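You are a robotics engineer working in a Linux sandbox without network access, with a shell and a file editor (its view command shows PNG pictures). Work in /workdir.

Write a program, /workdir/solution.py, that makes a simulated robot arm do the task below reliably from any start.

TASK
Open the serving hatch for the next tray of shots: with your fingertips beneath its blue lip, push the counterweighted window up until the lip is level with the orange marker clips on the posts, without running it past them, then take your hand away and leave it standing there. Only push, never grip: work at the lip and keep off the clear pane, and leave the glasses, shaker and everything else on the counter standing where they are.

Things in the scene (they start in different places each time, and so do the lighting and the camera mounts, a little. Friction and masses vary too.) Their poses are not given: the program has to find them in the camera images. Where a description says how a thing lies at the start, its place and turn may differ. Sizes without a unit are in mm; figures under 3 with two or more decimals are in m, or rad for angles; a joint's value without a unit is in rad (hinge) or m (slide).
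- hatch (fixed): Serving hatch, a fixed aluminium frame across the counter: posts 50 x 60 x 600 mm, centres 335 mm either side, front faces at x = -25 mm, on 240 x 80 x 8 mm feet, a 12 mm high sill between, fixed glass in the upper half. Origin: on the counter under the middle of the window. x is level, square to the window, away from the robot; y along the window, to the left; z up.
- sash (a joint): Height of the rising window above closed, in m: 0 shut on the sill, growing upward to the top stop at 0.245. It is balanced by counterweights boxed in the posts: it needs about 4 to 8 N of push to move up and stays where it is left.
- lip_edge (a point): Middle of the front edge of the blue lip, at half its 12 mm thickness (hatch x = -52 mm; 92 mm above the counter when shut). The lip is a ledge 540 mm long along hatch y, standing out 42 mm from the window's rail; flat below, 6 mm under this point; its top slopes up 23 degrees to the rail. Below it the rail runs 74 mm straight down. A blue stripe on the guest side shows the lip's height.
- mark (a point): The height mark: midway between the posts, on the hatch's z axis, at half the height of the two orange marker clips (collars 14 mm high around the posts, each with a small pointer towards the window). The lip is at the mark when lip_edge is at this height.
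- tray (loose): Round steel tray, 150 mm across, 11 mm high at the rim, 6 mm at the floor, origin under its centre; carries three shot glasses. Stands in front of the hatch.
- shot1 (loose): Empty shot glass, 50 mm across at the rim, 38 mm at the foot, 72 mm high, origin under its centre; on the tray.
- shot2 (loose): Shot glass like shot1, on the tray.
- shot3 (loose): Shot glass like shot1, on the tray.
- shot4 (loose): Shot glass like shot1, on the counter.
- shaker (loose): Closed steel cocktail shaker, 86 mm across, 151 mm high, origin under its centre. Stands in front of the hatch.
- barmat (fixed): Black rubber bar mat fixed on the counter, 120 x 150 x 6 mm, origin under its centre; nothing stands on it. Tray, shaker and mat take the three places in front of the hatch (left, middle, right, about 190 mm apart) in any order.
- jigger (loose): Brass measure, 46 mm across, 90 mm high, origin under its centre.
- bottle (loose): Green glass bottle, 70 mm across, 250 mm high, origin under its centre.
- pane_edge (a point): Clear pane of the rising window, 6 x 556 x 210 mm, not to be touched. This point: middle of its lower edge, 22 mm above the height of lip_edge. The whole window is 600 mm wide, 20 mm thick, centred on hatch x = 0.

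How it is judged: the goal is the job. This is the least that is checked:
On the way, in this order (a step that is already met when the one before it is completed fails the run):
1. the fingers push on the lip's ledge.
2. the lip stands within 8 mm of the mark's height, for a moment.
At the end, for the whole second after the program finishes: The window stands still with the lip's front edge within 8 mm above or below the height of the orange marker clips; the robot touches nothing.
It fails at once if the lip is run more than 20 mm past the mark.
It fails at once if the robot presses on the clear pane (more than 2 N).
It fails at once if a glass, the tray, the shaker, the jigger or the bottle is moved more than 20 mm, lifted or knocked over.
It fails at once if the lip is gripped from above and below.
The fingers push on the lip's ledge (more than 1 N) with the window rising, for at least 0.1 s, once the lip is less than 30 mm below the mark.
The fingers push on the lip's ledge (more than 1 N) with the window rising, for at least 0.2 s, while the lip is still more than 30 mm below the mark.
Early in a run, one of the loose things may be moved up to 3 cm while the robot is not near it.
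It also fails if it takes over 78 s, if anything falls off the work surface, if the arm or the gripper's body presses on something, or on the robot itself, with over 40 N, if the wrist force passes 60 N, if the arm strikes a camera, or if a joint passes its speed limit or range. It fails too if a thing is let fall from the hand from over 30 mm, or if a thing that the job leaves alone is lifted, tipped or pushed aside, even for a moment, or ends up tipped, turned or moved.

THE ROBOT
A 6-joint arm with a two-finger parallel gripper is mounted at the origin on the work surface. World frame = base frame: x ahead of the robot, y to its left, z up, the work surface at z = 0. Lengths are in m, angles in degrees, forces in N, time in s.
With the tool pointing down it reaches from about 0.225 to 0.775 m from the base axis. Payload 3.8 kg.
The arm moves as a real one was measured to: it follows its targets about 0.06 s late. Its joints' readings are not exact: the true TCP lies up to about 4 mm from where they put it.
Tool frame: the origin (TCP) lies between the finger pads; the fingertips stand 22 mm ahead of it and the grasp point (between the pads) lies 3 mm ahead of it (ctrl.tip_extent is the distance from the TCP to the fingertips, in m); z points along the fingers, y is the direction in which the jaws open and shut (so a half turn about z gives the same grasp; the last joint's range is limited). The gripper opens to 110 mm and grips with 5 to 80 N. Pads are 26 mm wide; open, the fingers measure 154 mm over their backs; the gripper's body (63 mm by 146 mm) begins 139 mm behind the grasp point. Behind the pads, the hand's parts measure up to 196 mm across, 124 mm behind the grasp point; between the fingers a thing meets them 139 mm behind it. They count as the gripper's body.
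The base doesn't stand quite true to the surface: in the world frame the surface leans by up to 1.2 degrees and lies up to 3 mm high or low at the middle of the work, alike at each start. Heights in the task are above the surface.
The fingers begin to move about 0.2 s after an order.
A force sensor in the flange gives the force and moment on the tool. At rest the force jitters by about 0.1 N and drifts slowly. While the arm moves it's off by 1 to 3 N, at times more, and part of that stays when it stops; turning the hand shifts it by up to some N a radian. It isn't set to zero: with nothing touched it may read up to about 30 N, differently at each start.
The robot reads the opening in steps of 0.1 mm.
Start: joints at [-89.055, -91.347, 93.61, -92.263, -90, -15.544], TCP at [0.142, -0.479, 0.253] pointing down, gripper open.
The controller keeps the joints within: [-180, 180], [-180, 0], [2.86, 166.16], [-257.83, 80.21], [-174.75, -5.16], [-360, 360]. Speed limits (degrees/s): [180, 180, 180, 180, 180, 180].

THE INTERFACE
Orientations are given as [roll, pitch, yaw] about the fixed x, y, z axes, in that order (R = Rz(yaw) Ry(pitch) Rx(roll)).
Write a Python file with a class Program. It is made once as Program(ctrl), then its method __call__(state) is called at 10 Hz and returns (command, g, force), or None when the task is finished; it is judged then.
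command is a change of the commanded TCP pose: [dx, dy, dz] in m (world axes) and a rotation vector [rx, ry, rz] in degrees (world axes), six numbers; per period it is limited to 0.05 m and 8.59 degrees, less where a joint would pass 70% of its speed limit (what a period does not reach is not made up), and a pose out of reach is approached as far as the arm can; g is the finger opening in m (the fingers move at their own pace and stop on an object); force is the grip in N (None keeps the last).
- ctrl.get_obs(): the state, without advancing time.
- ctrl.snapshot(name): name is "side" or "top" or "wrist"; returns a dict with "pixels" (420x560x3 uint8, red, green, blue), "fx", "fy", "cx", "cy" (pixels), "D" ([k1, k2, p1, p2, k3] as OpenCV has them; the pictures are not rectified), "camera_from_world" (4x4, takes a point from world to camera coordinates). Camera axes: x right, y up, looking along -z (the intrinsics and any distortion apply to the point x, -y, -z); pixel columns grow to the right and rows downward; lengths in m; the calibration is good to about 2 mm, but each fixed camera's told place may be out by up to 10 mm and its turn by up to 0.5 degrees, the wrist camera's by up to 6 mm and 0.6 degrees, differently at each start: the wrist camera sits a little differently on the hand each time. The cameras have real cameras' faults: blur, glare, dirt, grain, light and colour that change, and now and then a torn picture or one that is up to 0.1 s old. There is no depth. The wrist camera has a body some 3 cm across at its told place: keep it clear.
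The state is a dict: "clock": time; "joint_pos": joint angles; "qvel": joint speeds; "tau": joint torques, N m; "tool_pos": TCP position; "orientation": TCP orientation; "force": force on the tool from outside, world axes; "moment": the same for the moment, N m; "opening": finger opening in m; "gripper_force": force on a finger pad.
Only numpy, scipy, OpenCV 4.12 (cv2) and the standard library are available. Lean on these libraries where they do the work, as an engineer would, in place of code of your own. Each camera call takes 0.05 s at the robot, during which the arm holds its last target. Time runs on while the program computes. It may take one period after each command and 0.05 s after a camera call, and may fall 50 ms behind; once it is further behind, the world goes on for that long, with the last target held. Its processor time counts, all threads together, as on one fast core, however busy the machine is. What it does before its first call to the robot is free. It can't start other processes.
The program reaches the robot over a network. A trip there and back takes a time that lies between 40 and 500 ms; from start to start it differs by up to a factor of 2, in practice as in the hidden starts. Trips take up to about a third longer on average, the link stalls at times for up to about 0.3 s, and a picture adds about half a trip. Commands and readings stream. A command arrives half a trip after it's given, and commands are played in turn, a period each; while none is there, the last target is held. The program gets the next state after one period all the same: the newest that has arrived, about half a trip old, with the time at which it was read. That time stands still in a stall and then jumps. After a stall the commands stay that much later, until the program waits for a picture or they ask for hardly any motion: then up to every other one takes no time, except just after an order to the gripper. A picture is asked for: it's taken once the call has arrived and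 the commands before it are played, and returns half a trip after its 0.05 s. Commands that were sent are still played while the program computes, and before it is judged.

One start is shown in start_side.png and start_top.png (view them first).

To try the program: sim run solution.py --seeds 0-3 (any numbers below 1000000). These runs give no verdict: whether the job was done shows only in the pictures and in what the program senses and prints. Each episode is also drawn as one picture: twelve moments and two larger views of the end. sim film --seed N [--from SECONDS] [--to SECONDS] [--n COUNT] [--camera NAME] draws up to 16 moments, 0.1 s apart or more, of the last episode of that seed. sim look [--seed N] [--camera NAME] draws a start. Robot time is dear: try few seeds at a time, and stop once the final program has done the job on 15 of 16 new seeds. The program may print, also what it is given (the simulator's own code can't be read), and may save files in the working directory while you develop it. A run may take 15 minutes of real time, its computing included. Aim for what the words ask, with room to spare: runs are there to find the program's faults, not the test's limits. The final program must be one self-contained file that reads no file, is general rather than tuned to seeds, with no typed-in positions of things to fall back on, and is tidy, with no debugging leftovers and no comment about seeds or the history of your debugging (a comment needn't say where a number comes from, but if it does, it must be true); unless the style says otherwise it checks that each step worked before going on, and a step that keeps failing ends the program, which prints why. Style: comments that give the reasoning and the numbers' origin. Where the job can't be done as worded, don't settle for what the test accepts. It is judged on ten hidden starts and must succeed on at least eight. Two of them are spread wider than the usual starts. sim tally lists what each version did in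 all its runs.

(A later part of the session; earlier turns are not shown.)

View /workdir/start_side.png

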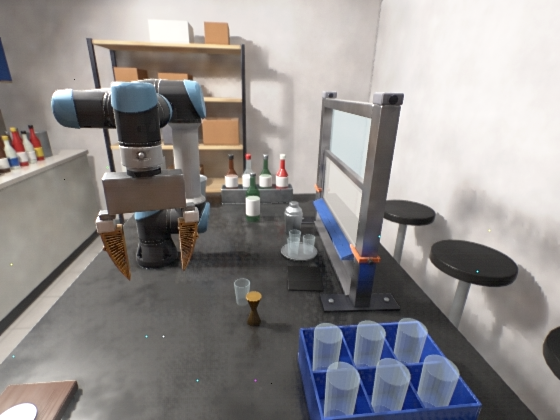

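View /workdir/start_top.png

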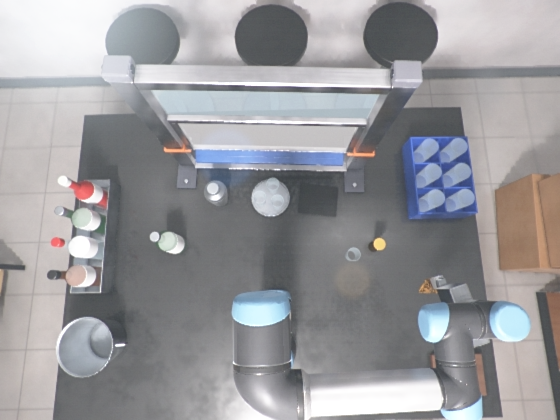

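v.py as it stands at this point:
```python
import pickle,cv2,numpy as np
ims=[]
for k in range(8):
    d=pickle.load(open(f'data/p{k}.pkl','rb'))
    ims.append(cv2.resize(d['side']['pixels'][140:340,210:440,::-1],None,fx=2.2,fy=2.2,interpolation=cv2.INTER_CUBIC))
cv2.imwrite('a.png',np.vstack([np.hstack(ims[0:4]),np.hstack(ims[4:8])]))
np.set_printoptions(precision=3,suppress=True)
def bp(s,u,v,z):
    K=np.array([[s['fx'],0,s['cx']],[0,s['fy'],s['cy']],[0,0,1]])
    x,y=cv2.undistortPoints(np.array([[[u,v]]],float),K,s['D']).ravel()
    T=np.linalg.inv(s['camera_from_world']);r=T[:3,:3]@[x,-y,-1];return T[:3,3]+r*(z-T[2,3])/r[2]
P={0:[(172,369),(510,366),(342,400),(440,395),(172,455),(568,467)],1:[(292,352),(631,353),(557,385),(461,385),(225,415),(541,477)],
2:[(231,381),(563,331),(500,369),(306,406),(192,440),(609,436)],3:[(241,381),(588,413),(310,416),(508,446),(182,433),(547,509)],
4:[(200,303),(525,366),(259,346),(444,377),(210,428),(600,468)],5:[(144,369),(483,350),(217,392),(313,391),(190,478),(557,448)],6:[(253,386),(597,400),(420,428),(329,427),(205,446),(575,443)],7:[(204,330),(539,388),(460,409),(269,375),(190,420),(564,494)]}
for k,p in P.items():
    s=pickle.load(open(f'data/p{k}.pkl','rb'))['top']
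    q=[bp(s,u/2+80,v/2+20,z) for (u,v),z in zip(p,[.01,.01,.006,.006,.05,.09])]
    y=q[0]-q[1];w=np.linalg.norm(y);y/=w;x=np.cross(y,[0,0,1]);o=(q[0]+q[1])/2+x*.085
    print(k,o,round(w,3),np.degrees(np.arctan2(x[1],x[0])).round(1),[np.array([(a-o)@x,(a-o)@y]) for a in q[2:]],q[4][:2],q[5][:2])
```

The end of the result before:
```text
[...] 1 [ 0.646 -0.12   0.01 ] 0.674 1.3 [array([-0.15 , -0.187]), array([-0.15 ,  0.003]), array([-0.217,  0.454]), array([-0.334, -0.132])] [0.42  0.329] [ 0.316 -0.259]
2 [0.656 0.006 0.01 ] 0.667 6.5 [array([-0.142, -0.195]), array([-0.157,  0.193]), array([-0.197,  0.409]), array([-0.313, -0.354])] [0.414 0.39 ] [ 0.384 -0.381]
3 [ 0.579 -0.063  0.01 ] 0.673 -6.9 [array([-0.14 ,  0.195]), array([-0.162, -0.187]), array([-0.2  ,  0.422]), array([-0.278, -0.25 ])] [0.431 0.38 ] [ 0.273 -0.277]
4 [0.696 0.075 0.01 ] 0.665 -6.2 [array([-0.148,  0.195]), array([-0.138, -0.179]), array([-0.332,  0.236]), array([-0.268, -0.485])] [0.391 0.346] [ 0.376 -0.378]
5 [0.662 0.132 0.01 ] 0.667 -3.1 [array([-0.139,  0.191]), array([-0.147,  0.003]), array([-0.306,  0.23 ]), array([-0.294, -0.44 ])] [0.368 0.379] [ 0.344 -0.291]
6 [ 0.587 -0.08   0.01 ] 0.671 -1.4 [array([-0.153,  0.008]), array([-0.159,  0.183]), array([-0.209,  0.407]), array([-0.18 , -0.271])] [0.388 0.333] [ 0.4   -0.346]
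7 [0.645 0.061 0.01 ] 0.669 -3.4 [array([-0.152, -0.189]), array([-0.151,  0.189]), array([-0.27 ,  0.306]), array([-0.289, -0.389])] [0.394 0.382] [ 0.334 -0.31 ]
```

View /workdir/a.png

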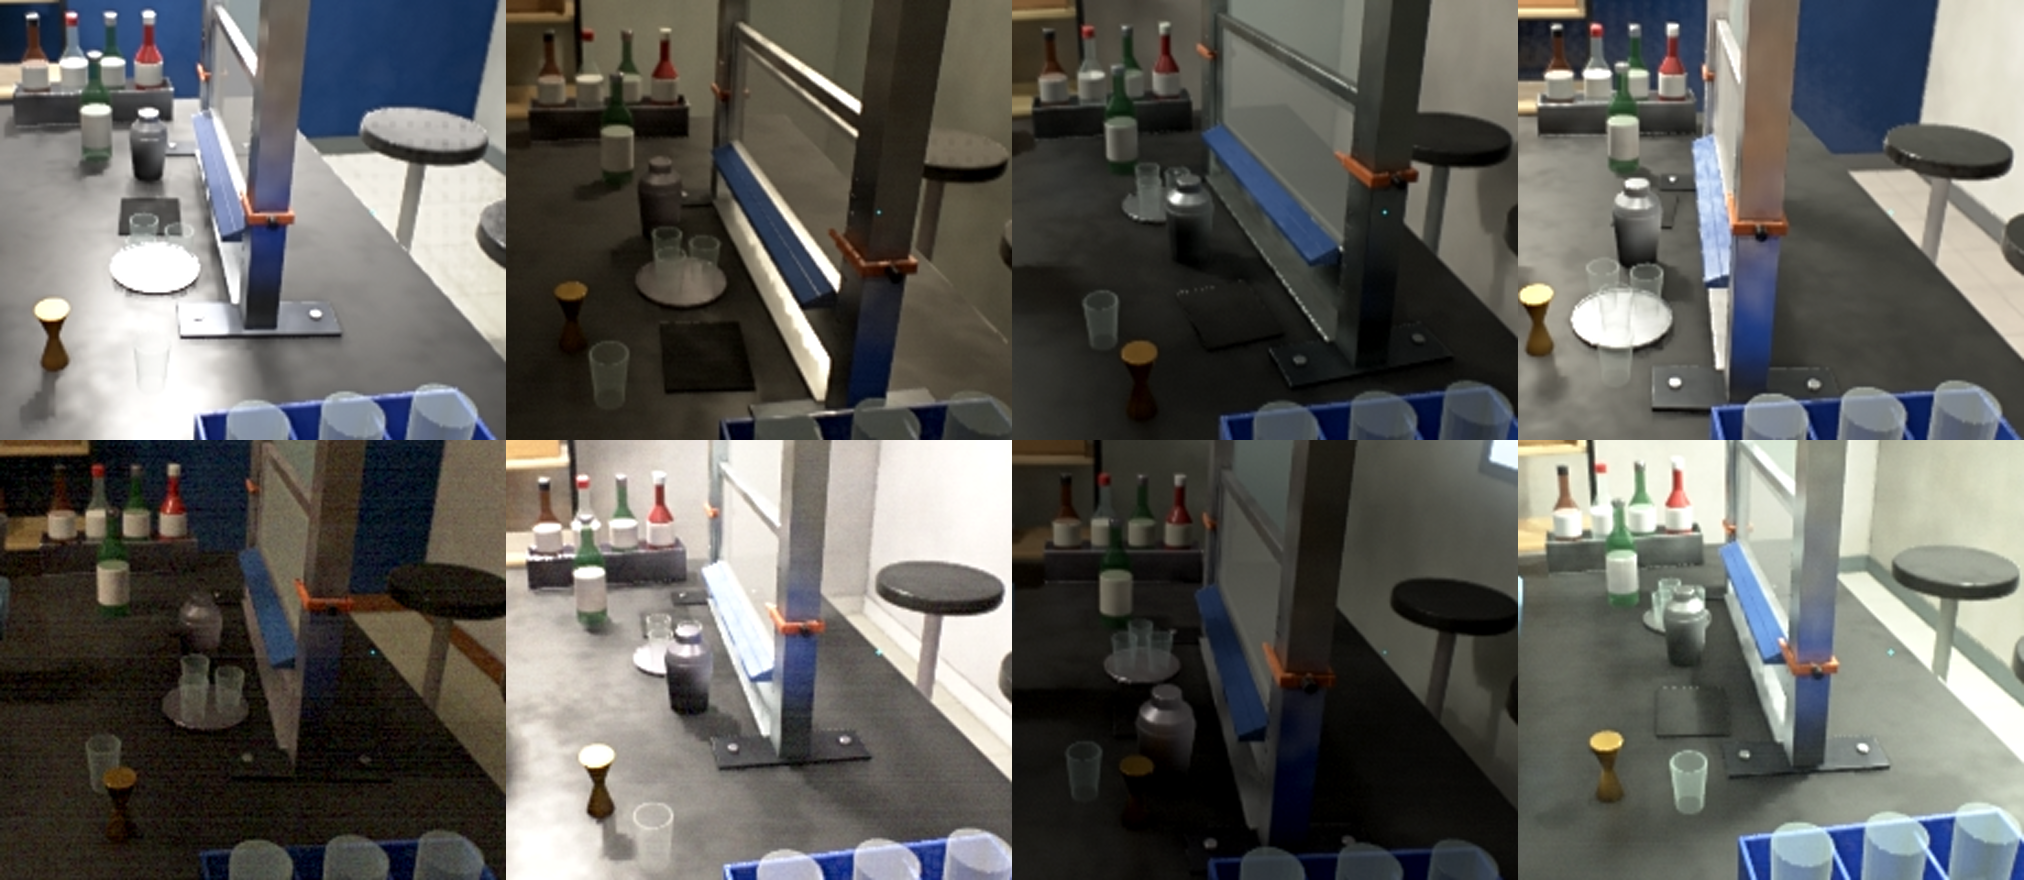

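```bash
cd /workdir; cat > v.py <<'E'
import pickle,cv2,numpy as np
ims=[]
for k in range(8):
    d=pickle.load(open(f'data/p{k}.pkl','rb'))
    row=[]
    for n in ('top','side'):
        p=cv2.GaussianBlur(cv2.medianBlur(d[n]['pixels'],3).astype(np.float32),(0,0),.8)
        r,g,b=p.transpose(2,0,1)
        o=np.clip((r-b)/(r+b+30)*2,0,1)*((r-g)>0.2*(r-b));bl=np.clip((b-r)/(r+b+30)*2.5,0,1);gr=np.clip((g-np.maximum(r,b))/(g+20)*6,0,1)
        row.append(np.dstack([bl,gr,o])[:340,30:530]*255)
    ims.append(np.hstack(row))
cv2.imwrite('a.png',np.vstack([np.hstack(ims[i:i+2]) for i in (0,2,4,6)]))
E
python3 v.py
```

View /workdir/a.png

```text
[ WARN:0@0.246] global loadsave.cpp:1063 imwrite_ Unsupported depth image for selected encoder is fallbacked to CV_8U.
```

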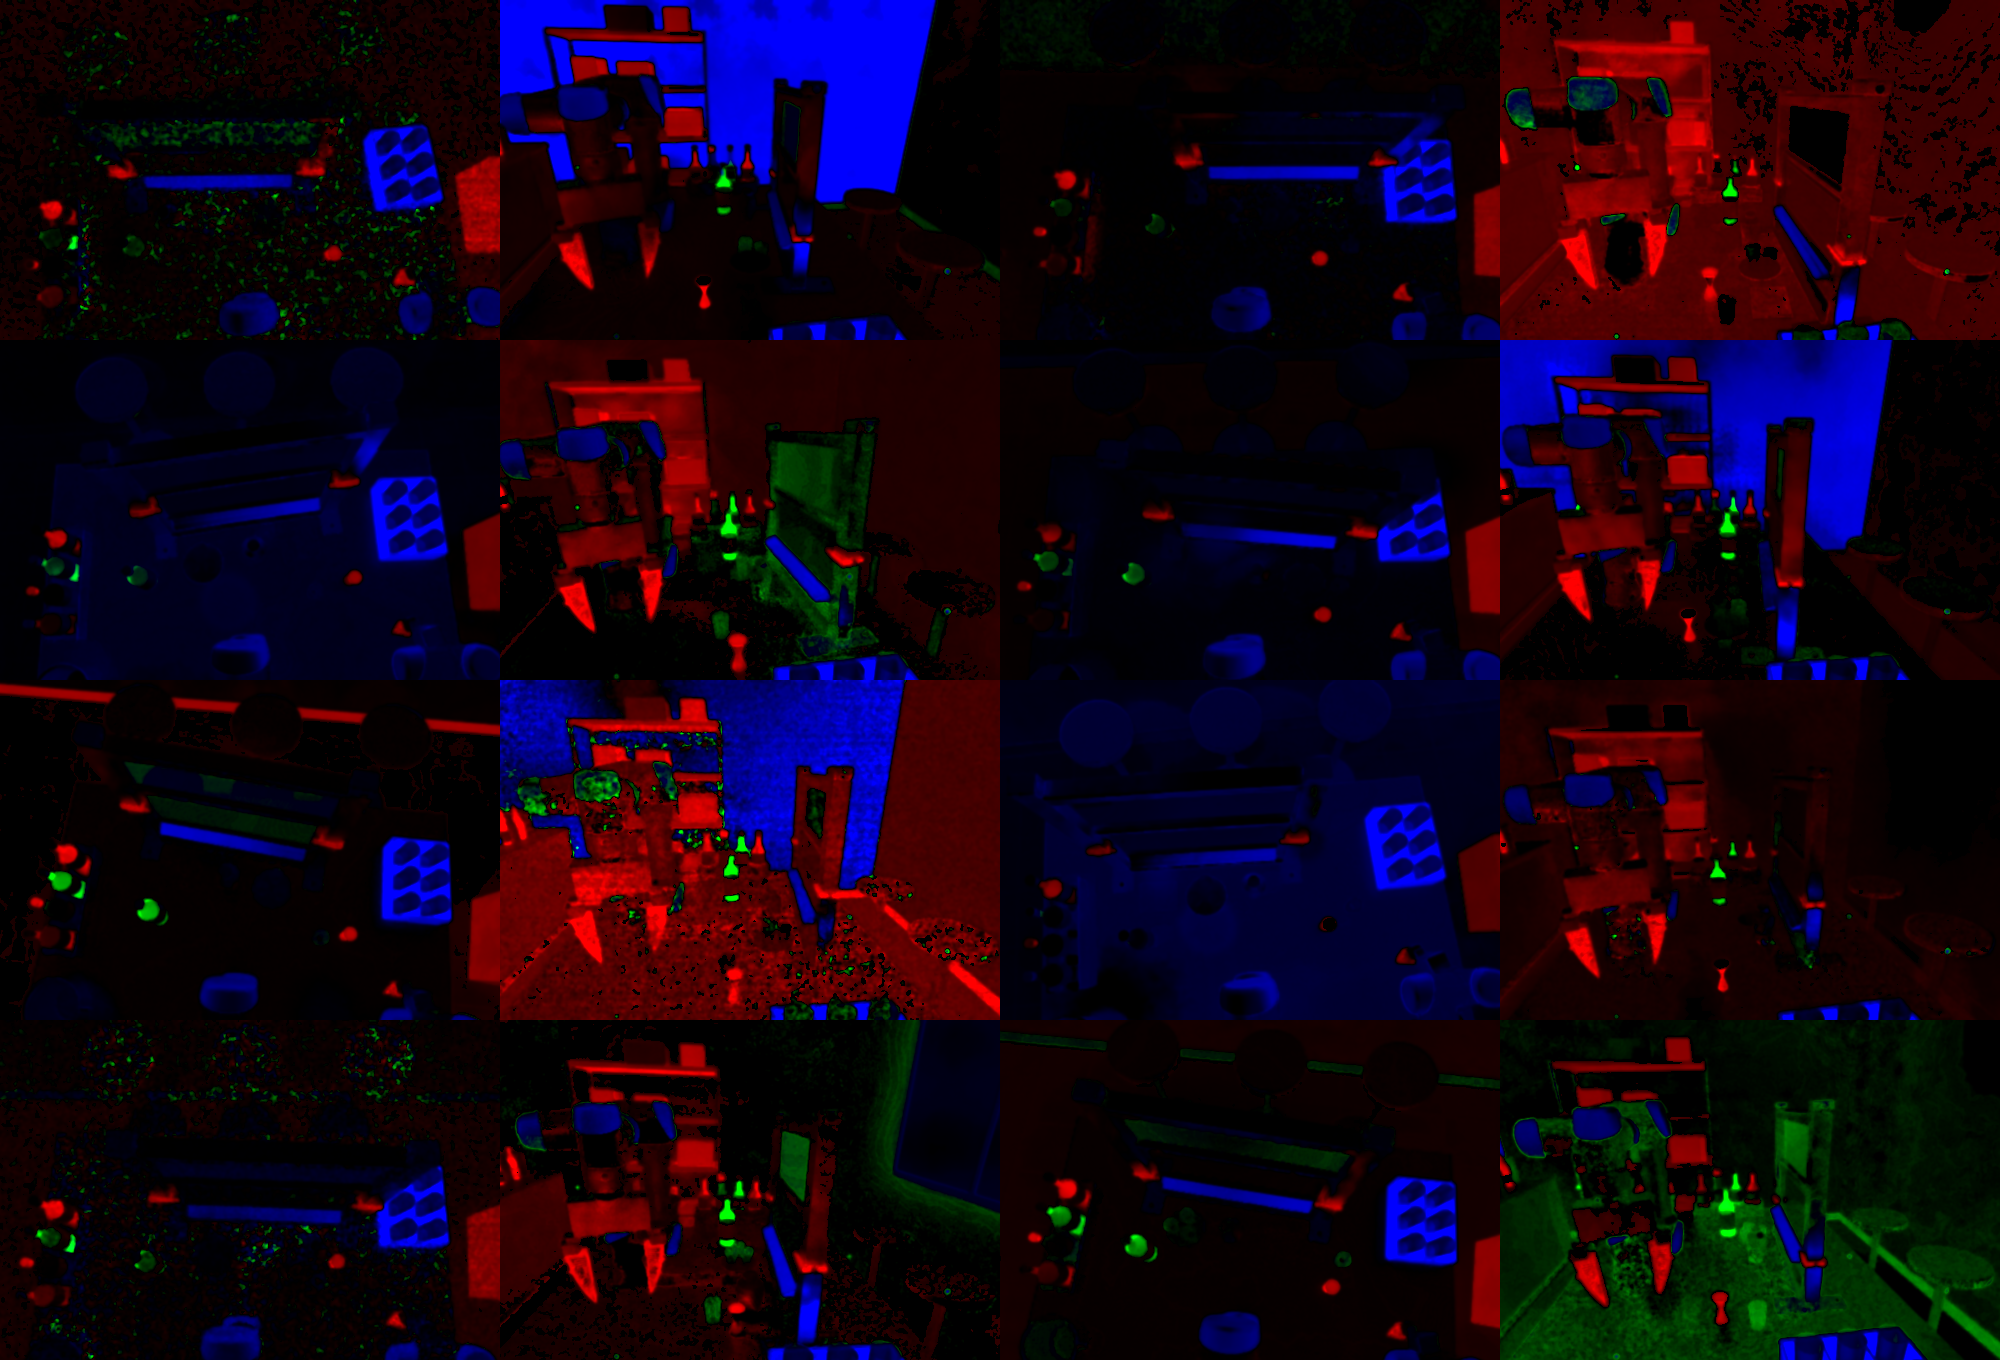

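```bash
cd /workdir; cat > base.py <<'E'
import itertools
import cv2
import numpy as np
from scipy import ndimage, optimize
from scipy.spatial.transform import Rotation, Slerp

class View:
    def __init__(self, shot):
        self.K = np.array([[shot["fx"], 0, shot["cx"]], [0, shot["fy"], shot["cy"]], [0, 0, 1.0]])
        self.D = np.asarray(shot["D"], float)
        T = np.diag([1.0, -1, -1, 1]) @ shot["camera_from_world"]
        self.R, self.t = T[:3, :3], T[:3, 3]
        self.place = -self.R.T @ self.t
        rgb = cv2.medianBlur(shot["pixels"], 3).astype(np.float32)
        grey = rgb.mean(2)
        mid = rgb[::4, ::4][(grey[::4, ::4] > 15) & (grey[::4, ::4] < 220)] + 1
        self.rgb = rgb / np.median(mid / mid.mean(1, keepdims=True), 0)
    def project(self, p):
        c = np.reshape(p, (-1, 3)) @ self.R.T + self.t
        uv = cv2.projectPoints(c, np.zeros(3), np.zeros(3), self.K, self.D)[0]
        return uv.reshape(np.shape(p)[:-1] + (2,))
    def rays(self, uv):
        xy = cv2.undistortPoints(np.asarray(uv, float).reshape(-1, 1, 2), self.K, self.D)[:, 0]
        return np.c_[xy, np.ones(len(xy))] @ self.R
def sample(im, uv):
    return ndimage.map_coordinates(im, [uv[..., 1], uv[..., 0]], order=1)
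def rough(top):
    r, g, b = top.rgb.transpose(2, 0, 1)
    o = np.clip(np.minimum(r - b, 2 * (r - g)), 0, None)
    o = cv2.GaussianBlur(o, (0, 0), 2.5) - cv2.GaussianBlur(o, (0, 0), 8)
    bl = cv2.GaussianBlur(b - r, (0, 0), 1.5)
    v, u = np.nonzero((o == ndimage.maximum_filter(o, 21)) & (o > 6))
    k = np.argsort(-o[v, u])[:30]; v, u = v[k], u[k]
    rays = top.rays(np.c_[u, v]); rays /= -rays[:, 2:]
    best = []
    for i, j in itertools.permutations(range(len(u)), 2):
        d = rays[i] - rays[j]
        depth = 0.655 / np.linalg.norm(d)
        z = top.place[2] - depth
        yaw = np.arctan2(-d[0], d[1])
        if not (0.1 < z < 0.4 and abs(yaw) < 0.7): continue
        Rz = Rotation.from_euler('z', yaw).as_matrix()
        org = top.place + depth * (rays[i] + rays[j]) / 2 + Rz @ [0.028, 0, -z]
        ys = np.linspace(-.25, .25, 21)
        f = lambda x, h: np.median(sample(bl, top.project(np.c_[ys * 0 + x, ys, ys * 0 + h] @ Rz.T + org)))
        s = max(f(x, .1) - f(x - .05, .1) for x in np.arange(-.05, 0.01, .01))
        best.append((min(o[v[i], u[i]], o[v[j], u[j]], s), org, yaw, z))
    best.sort(key=lambda a: -a[0])
    return best
def hand(yaw, pitch, swing=0):
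    return Rotation.from_euler('z', yaw) * Rotation.from_euler('y', np.pi/2 + pitch) * Rotation.from_euler('z', 0) * Rotation.from_euler('x', -swing)
E
cat > t.py <<'E'
from base import *
import pickle
np.set_printoptions(precision=3,suppress=True)
for k in range(8):
    d=pickle.load(open(f'data/p{k}.pkl','rb'))
    b=rough(View(d['top']));print(k,b[0],[x[0] for x in b[1:3]])
print(hand(0,.7,.2).as_matrix())
E
python3 t.py
```

```text
0 (np.float32(45.55042), array([0.675, 0.096, 0.   ]), np.float64(-0.09568532751665493), np.float64(0.18869085323242674)) [np.float32(39.675102), np.float32(18.30291)]
1 (np.float32(44.103413), array([ 0.65 , -0.091,  0.   ]), np.float64(0.020724538544802287), np.float64(0.26030922580252747)) [np.float32(31.8497), np.float32(18.943394)]
2 (np.float32(49.063255), array([0.703, 0.007, 0.   ]), np.float64(0.106487684599157), np.float64(0.19787842314663462)) [np.float32(49.063255), np.float32(18.55439)]
3 (np.float32(54.150196), array([ 0.608, -0.062,  0.   ]), np.float64(-0.11820333291857879), np.float64(0.19691207252990872)) [np.float32(54.150196), np.float32(6.19382)]
4 (np.float32(55.090885), array([0.699, 0.052, 0.   ]), np.float64(-0.1071677726204591), np.float64(0.2865735668583964)) [np.float32(55.090885), np.float32(13.510003)]
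5 (np.float32(52.910007), array([0.668, 0.11 , 0.   ]), np.float64(-0.05409079323637355), np.float64(0.2376781878200236)) [np.float32(39.522488), np.float32(26.42215)]
6 (np.float32(53.046425), array([ 0.578, -0.066,  0.   ]), np.float64(-0.024285151409795806), np.float64(0.3288276248872085)) [np.float32(17.800499), np.float32(6.16095)]
7 (np.float32(42.58657), array([0.635, 0.052, 0.   ]), np.float64(-0.05524681851531399), np.float64(0.22772148068923892)) [np.float32(17.88453), np.float32(17.88453)]
[[-0.644 -0.152  0.75 ]
 [ 0.     0.98   0.199]
 [-0.765  0.128 -0.631]]
```

```bash
cd /workdir; mkdir -p d2; cat base.py > probe2.py; cat >> probe2.py <<'E'
import pickle
class Program:
    def __init__(s, ctrl):
        s.c=ctrl; s.g=s.run()
    def __call__(s, st):
        s.st=st
        c=next(s.g,None)
        return None if c is None else (c,0.004,10)
    def move(s,p,R,v=.25):
        rv=(R*s.R.inv()).as_rotvec(degrees=True); d=p-s.p
        n=int(max(np.linalg.norm(d)/v,np.linalg.norm(rv)/45)*15)+2
        t=np.linspace(0,1,n+1); w=np.diff(3*t**2-2*t**3)
        for a in w: yield np.r_[d*a,rv*a]
        s.p,s.R=p,R
        for _ in range(4): yield np.zeros(6)
    def run(s):
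        s.p=s.st['tool_pos'].copy(); s.R=Rotation.from_euler('xyz',s.st['orientation'],degrees=True)
        out={'top':s.c.snapshot('top'),'side':s.c.snapshot('side'),'w':[],'st':[]}
        _,org,yaw,z=rough(View(out['top']))[0]
        H=Rotation.from_euler('z',yaw); out['h']=(org,yaw,z)
        yield from s.move(s.p+[0,0,.1],s.R)
        for cam,pitch,dy in [((-.30,-.26,.50),40,0),((-.22,-.30,.50),40,0),((-.28,-.45,.47),30,25),((-.30,-.05,.56),50,0),((-.28,.26,.56),45,0)]:
            R=hand(yaw+np.radians(dy),np.radians(pitch))
            p=org+H.apply(cam)-R.apply([-.0688,.0183,-.1991])
            yield from s.move(p,R)
            out['w'].append(s.c.snapshot('wrist')); st=s.c.get_obs(); out['st'].append(st)
            print(st['clock'],st['joint_pos'].round(1),(st['tool_pos']-p).round(4),st['force'].round(1))
        pickle.dump(out,open(f'/workdir/d2/{org[0]:.4f}.pkl','wb'))
E
sim run probe2.py --seeds 1-3
cat > v.py <<'E'
import pickle,cv2,numpy as np,glob
rows=[]
for f in sorted(glob.glob('d2/*')):
    d=pickle.load(open(f,'rb'));print(f,d['h'])
    rows.append(np.vstack([w['pixels'][...,::-1] for w in d['w']]))
cv2.imwrite('a.png',np.hstack(rows))
E
python3 v.py
```

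View /workdir/a.png

```text
seed 1: ran (17.72 s)
  peaks (forces smoothed over 0.04 s; joint_speed as a share of its limit): {'wrist_N': 4.06, 'joint_speed': 0.49}
  printed:
    6.2583 [ -64.5  -98.   112.2 -125.8  -43.7  -61.3] [-0. -0. -0.] [  0.2 -13.9  -6.7]
    7.9417 [ -57.2  -85.3  101.5 -134.3  -46.8  -52. ] [-0.  0. -0.] [  0.5 -13.8  -6.6]
    9.9417 [ -68.5  -66.8   74.9  -82.   -31.4 -108.7] [-0.  0. -0.] [  0.  -13.8  -6.6]
    13.275 [ -46.9 -119.4  115.1 -112.5  -59.1  -45.5] [-0.  0.  0.] [  1.4 -14.1  -6.6]
    16.25 [  13.8 -111.3  116.1 -139.6  -95.4    5.5] [-0.  0. -0.] [  1.  -14.3  -6.9]
seed 2: ran (17.01 s)
  peaks (forces smoothed over 0.04 s; joint_speed as a share of its limit): {'wrist_N': 2.49, 'joint_speed': 0.56}
  printed:
    5.7167 [ -64.5 -127.5  131.6 -125.6  -48.9  -47. ] [-0. -0.  0.] [ -2.1  -5.9 -26. ]
    7.375 [ -55.5 -109.3  124.1 -142.2  -54.   -37.5] [-0. -0.  0.] [ -1.8  -5.4 -26.1]
    9.3 [ -76.7  -96.4  110.7  -93.6  -30.6 -102.3] [-0. -0.  0.] [ -1.5  -5.6 -26.5]
    12.5583 [ -16.2 -126.9  120.8 -123.5  -83.1   -8.3] [-0. -0.  0.] [ -1.1  -6.1 -26.2]
    15.55 [  36.3  -92.    99.5 -134.2 -118.1   32.2] [ 0. -0.  0.] [ -1.5  -5.8 -26.1]
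seed 3: ran (16.87 s)
  peaks (forces smoothed over 0.04 s; joint_speed as a share of its limit): {'wrist_N': 2.97, 'joint_speed': 0.48}
  printed:
    5.825 [ -77.8  -98.8  110.7 -114.7  -41.3  -73.1] [-0.  0. -0.] [ 7.4  0.3 -0.3]
    7.4 [ -69.4  -86.9  101.6 -126.4  -43.7  -61.2] [-0.  0. -0.] [ 7.2 -0.  -0.4]
    9.275 [ -78.6  -64.7   69.9  -71.5  -33.1 -117.8] [-0. -0. -0.] [ 7.4  0.1 -0.4]
    12.4583 [ -66.1 -124.2  115.   -98.8  -53.6  -61.3] [-0. -0.  0.] [ 7.9 -0.6 -0.2]
    15.4333 [   2.  -122.3  121.8 -134.5  -90.6    0.6] [-0. -0. -0.] [ 7.6 -0.6 -0.1]
seed 1 drawn, picture: /workdir/pics/film_11_1.png
seed 2 drawn, picture: /workdir/pics/film_11_2.png
seed 3 drawn, picture: /workdir/pics/film_11_3.png
3 run
d2/0.6495.pkl (array([ 0.64951557, -0.09088956,  0.        ]), np.float64(0.020724538544802287), np.float64(0.26030922580252747))
d2/0.6755.pkl (array([0.67549868, 0.0964268 , 0.        ]), np.float64(-0.09568532751665493), np.float64(0.18869085323242674))
d2/0.7035.pkl (array([0.70345073, 0.00709323, 0.        ]), np.float64(0.106487684599157), np.float64(0.19787842314663462))
```

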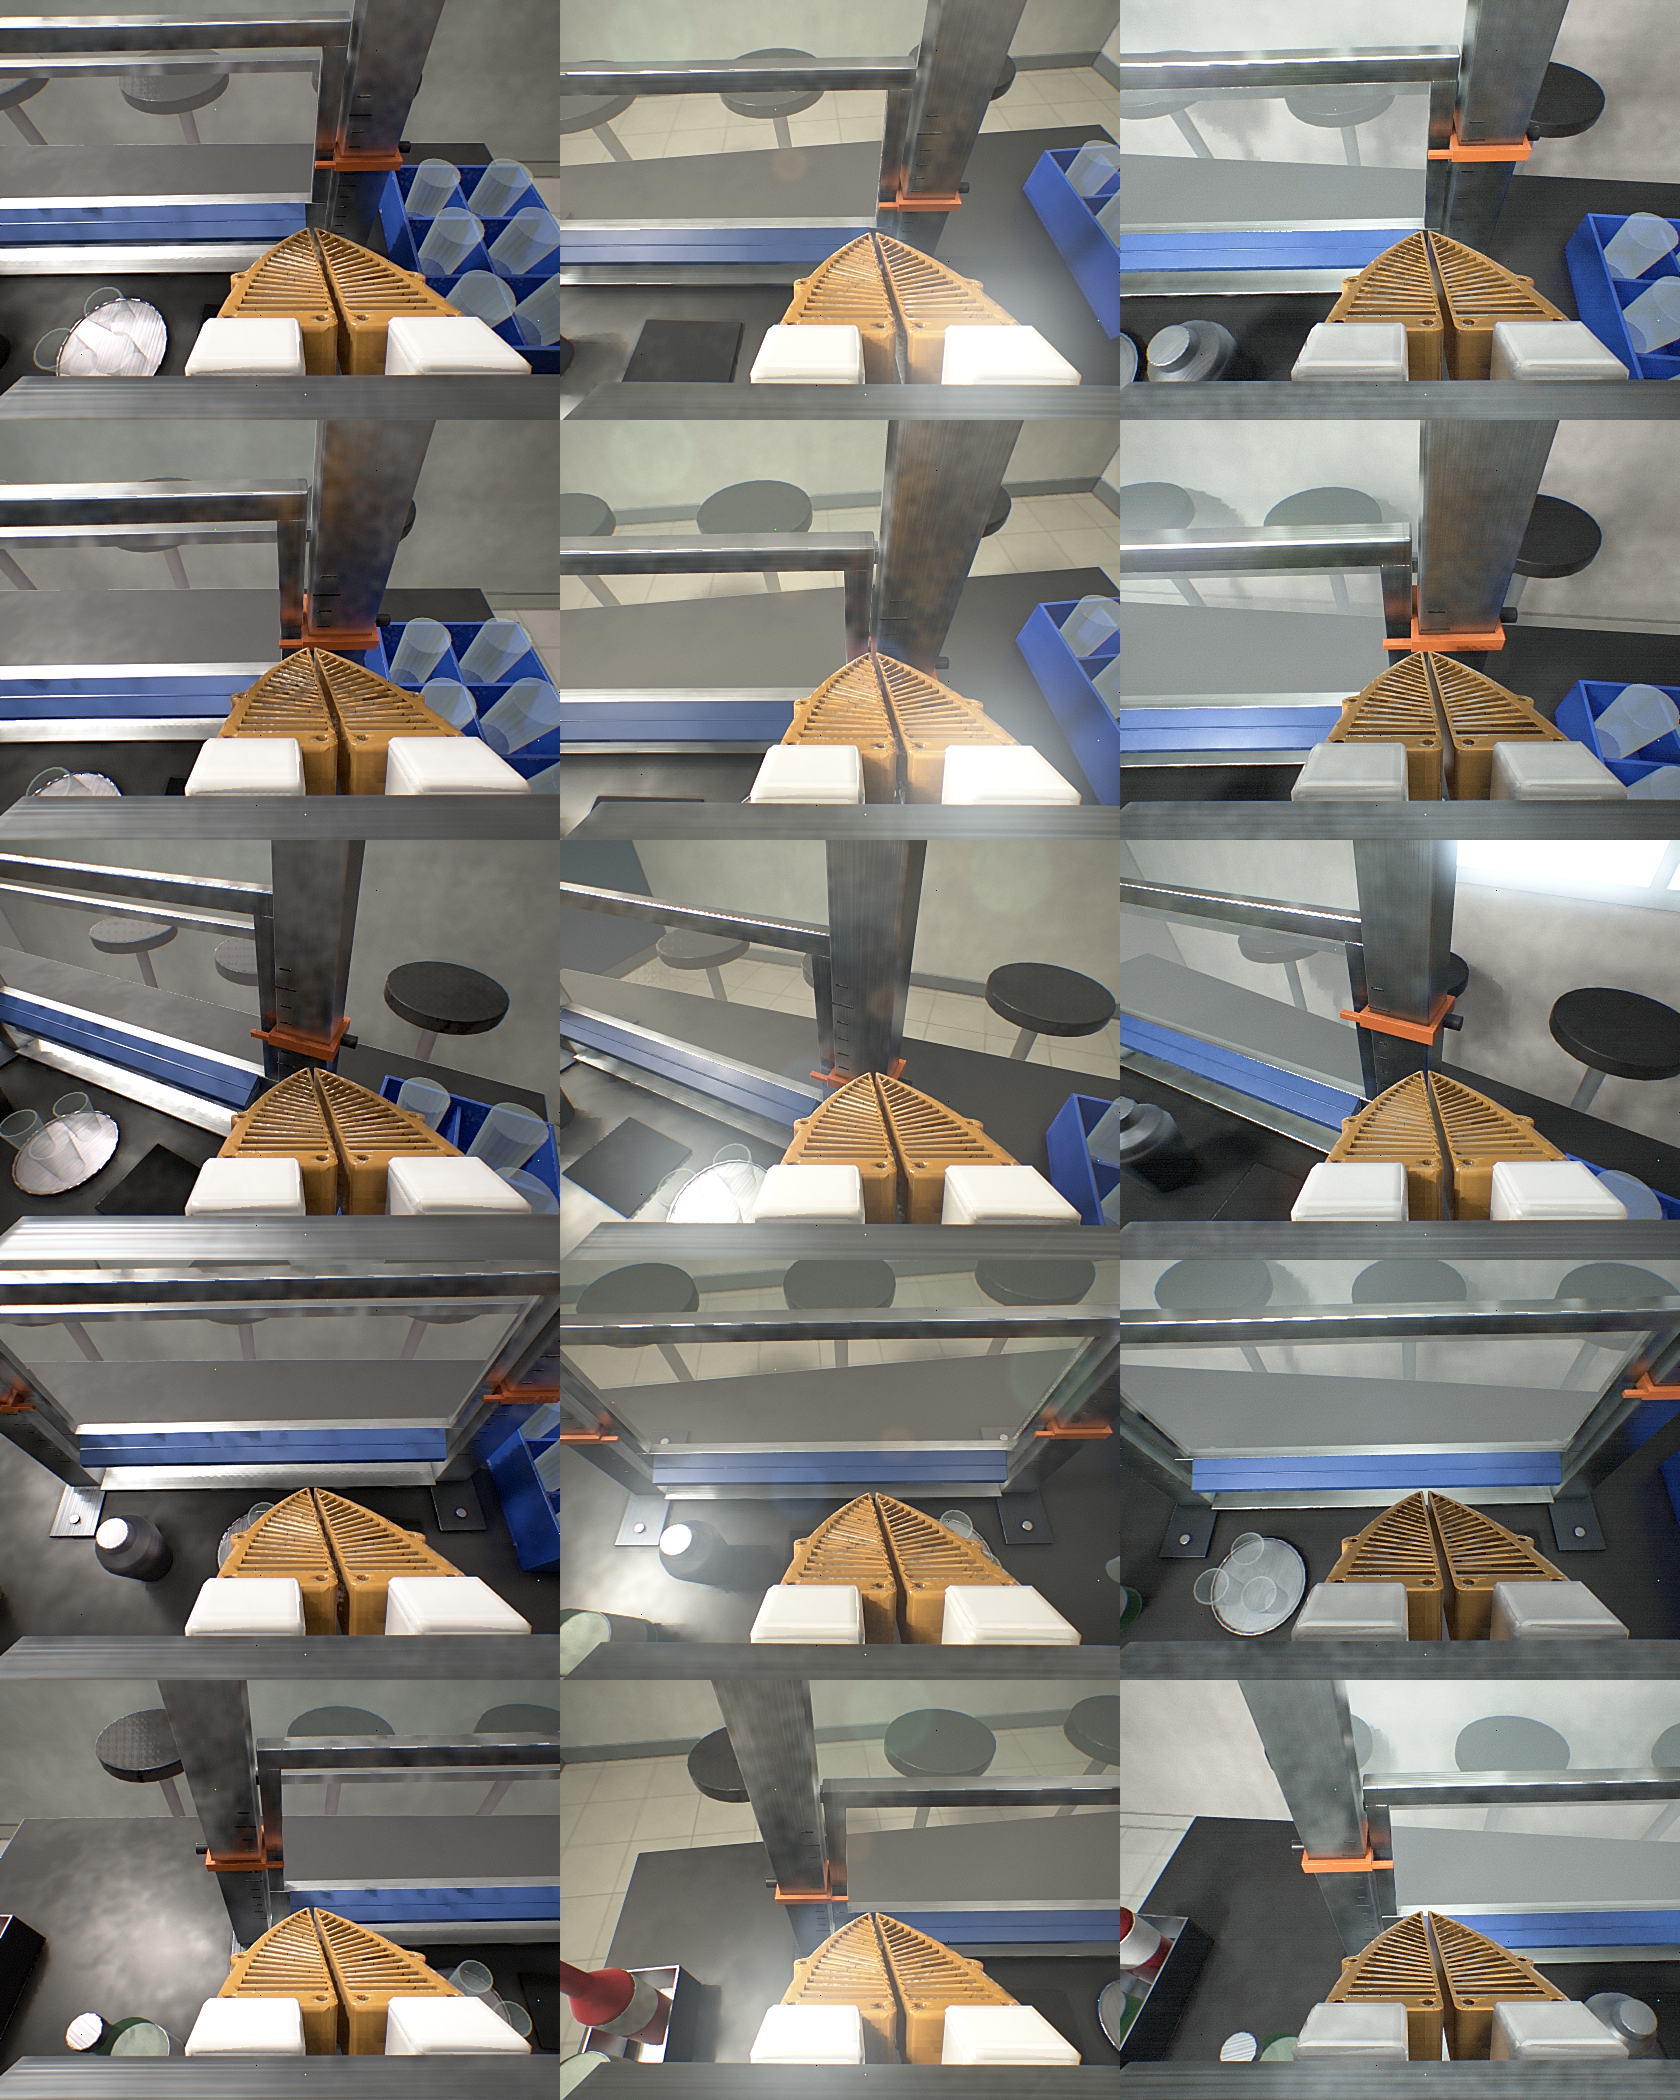

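```bash
cd /workdir; cat > v.py <<'E'
import pickle,cv2,numpy as np,glob
D=[pickle.load(open(f,'rb')) for f in sorted(glob.glob('d2/*'))]
def c(k,i,x,y): return cv2.resize(D[k]['w'][i]['pixels'][y:y+110,x:x+160,::-1],None,fx=6,fy=6,interpolation=cv2.INTER_CUBIC)
cv2.imwrite('a.png',np.vstack([np.hstack([c(2,0,270,120),c(2,1,250,140)]),np.hstack([c(2,2,195,140),c(2,4,160,140)]),np.hstack([c(1,0,270,150),c(0,0,270,130)])]))
E
python3 v.py
```

View /workdir/a.png

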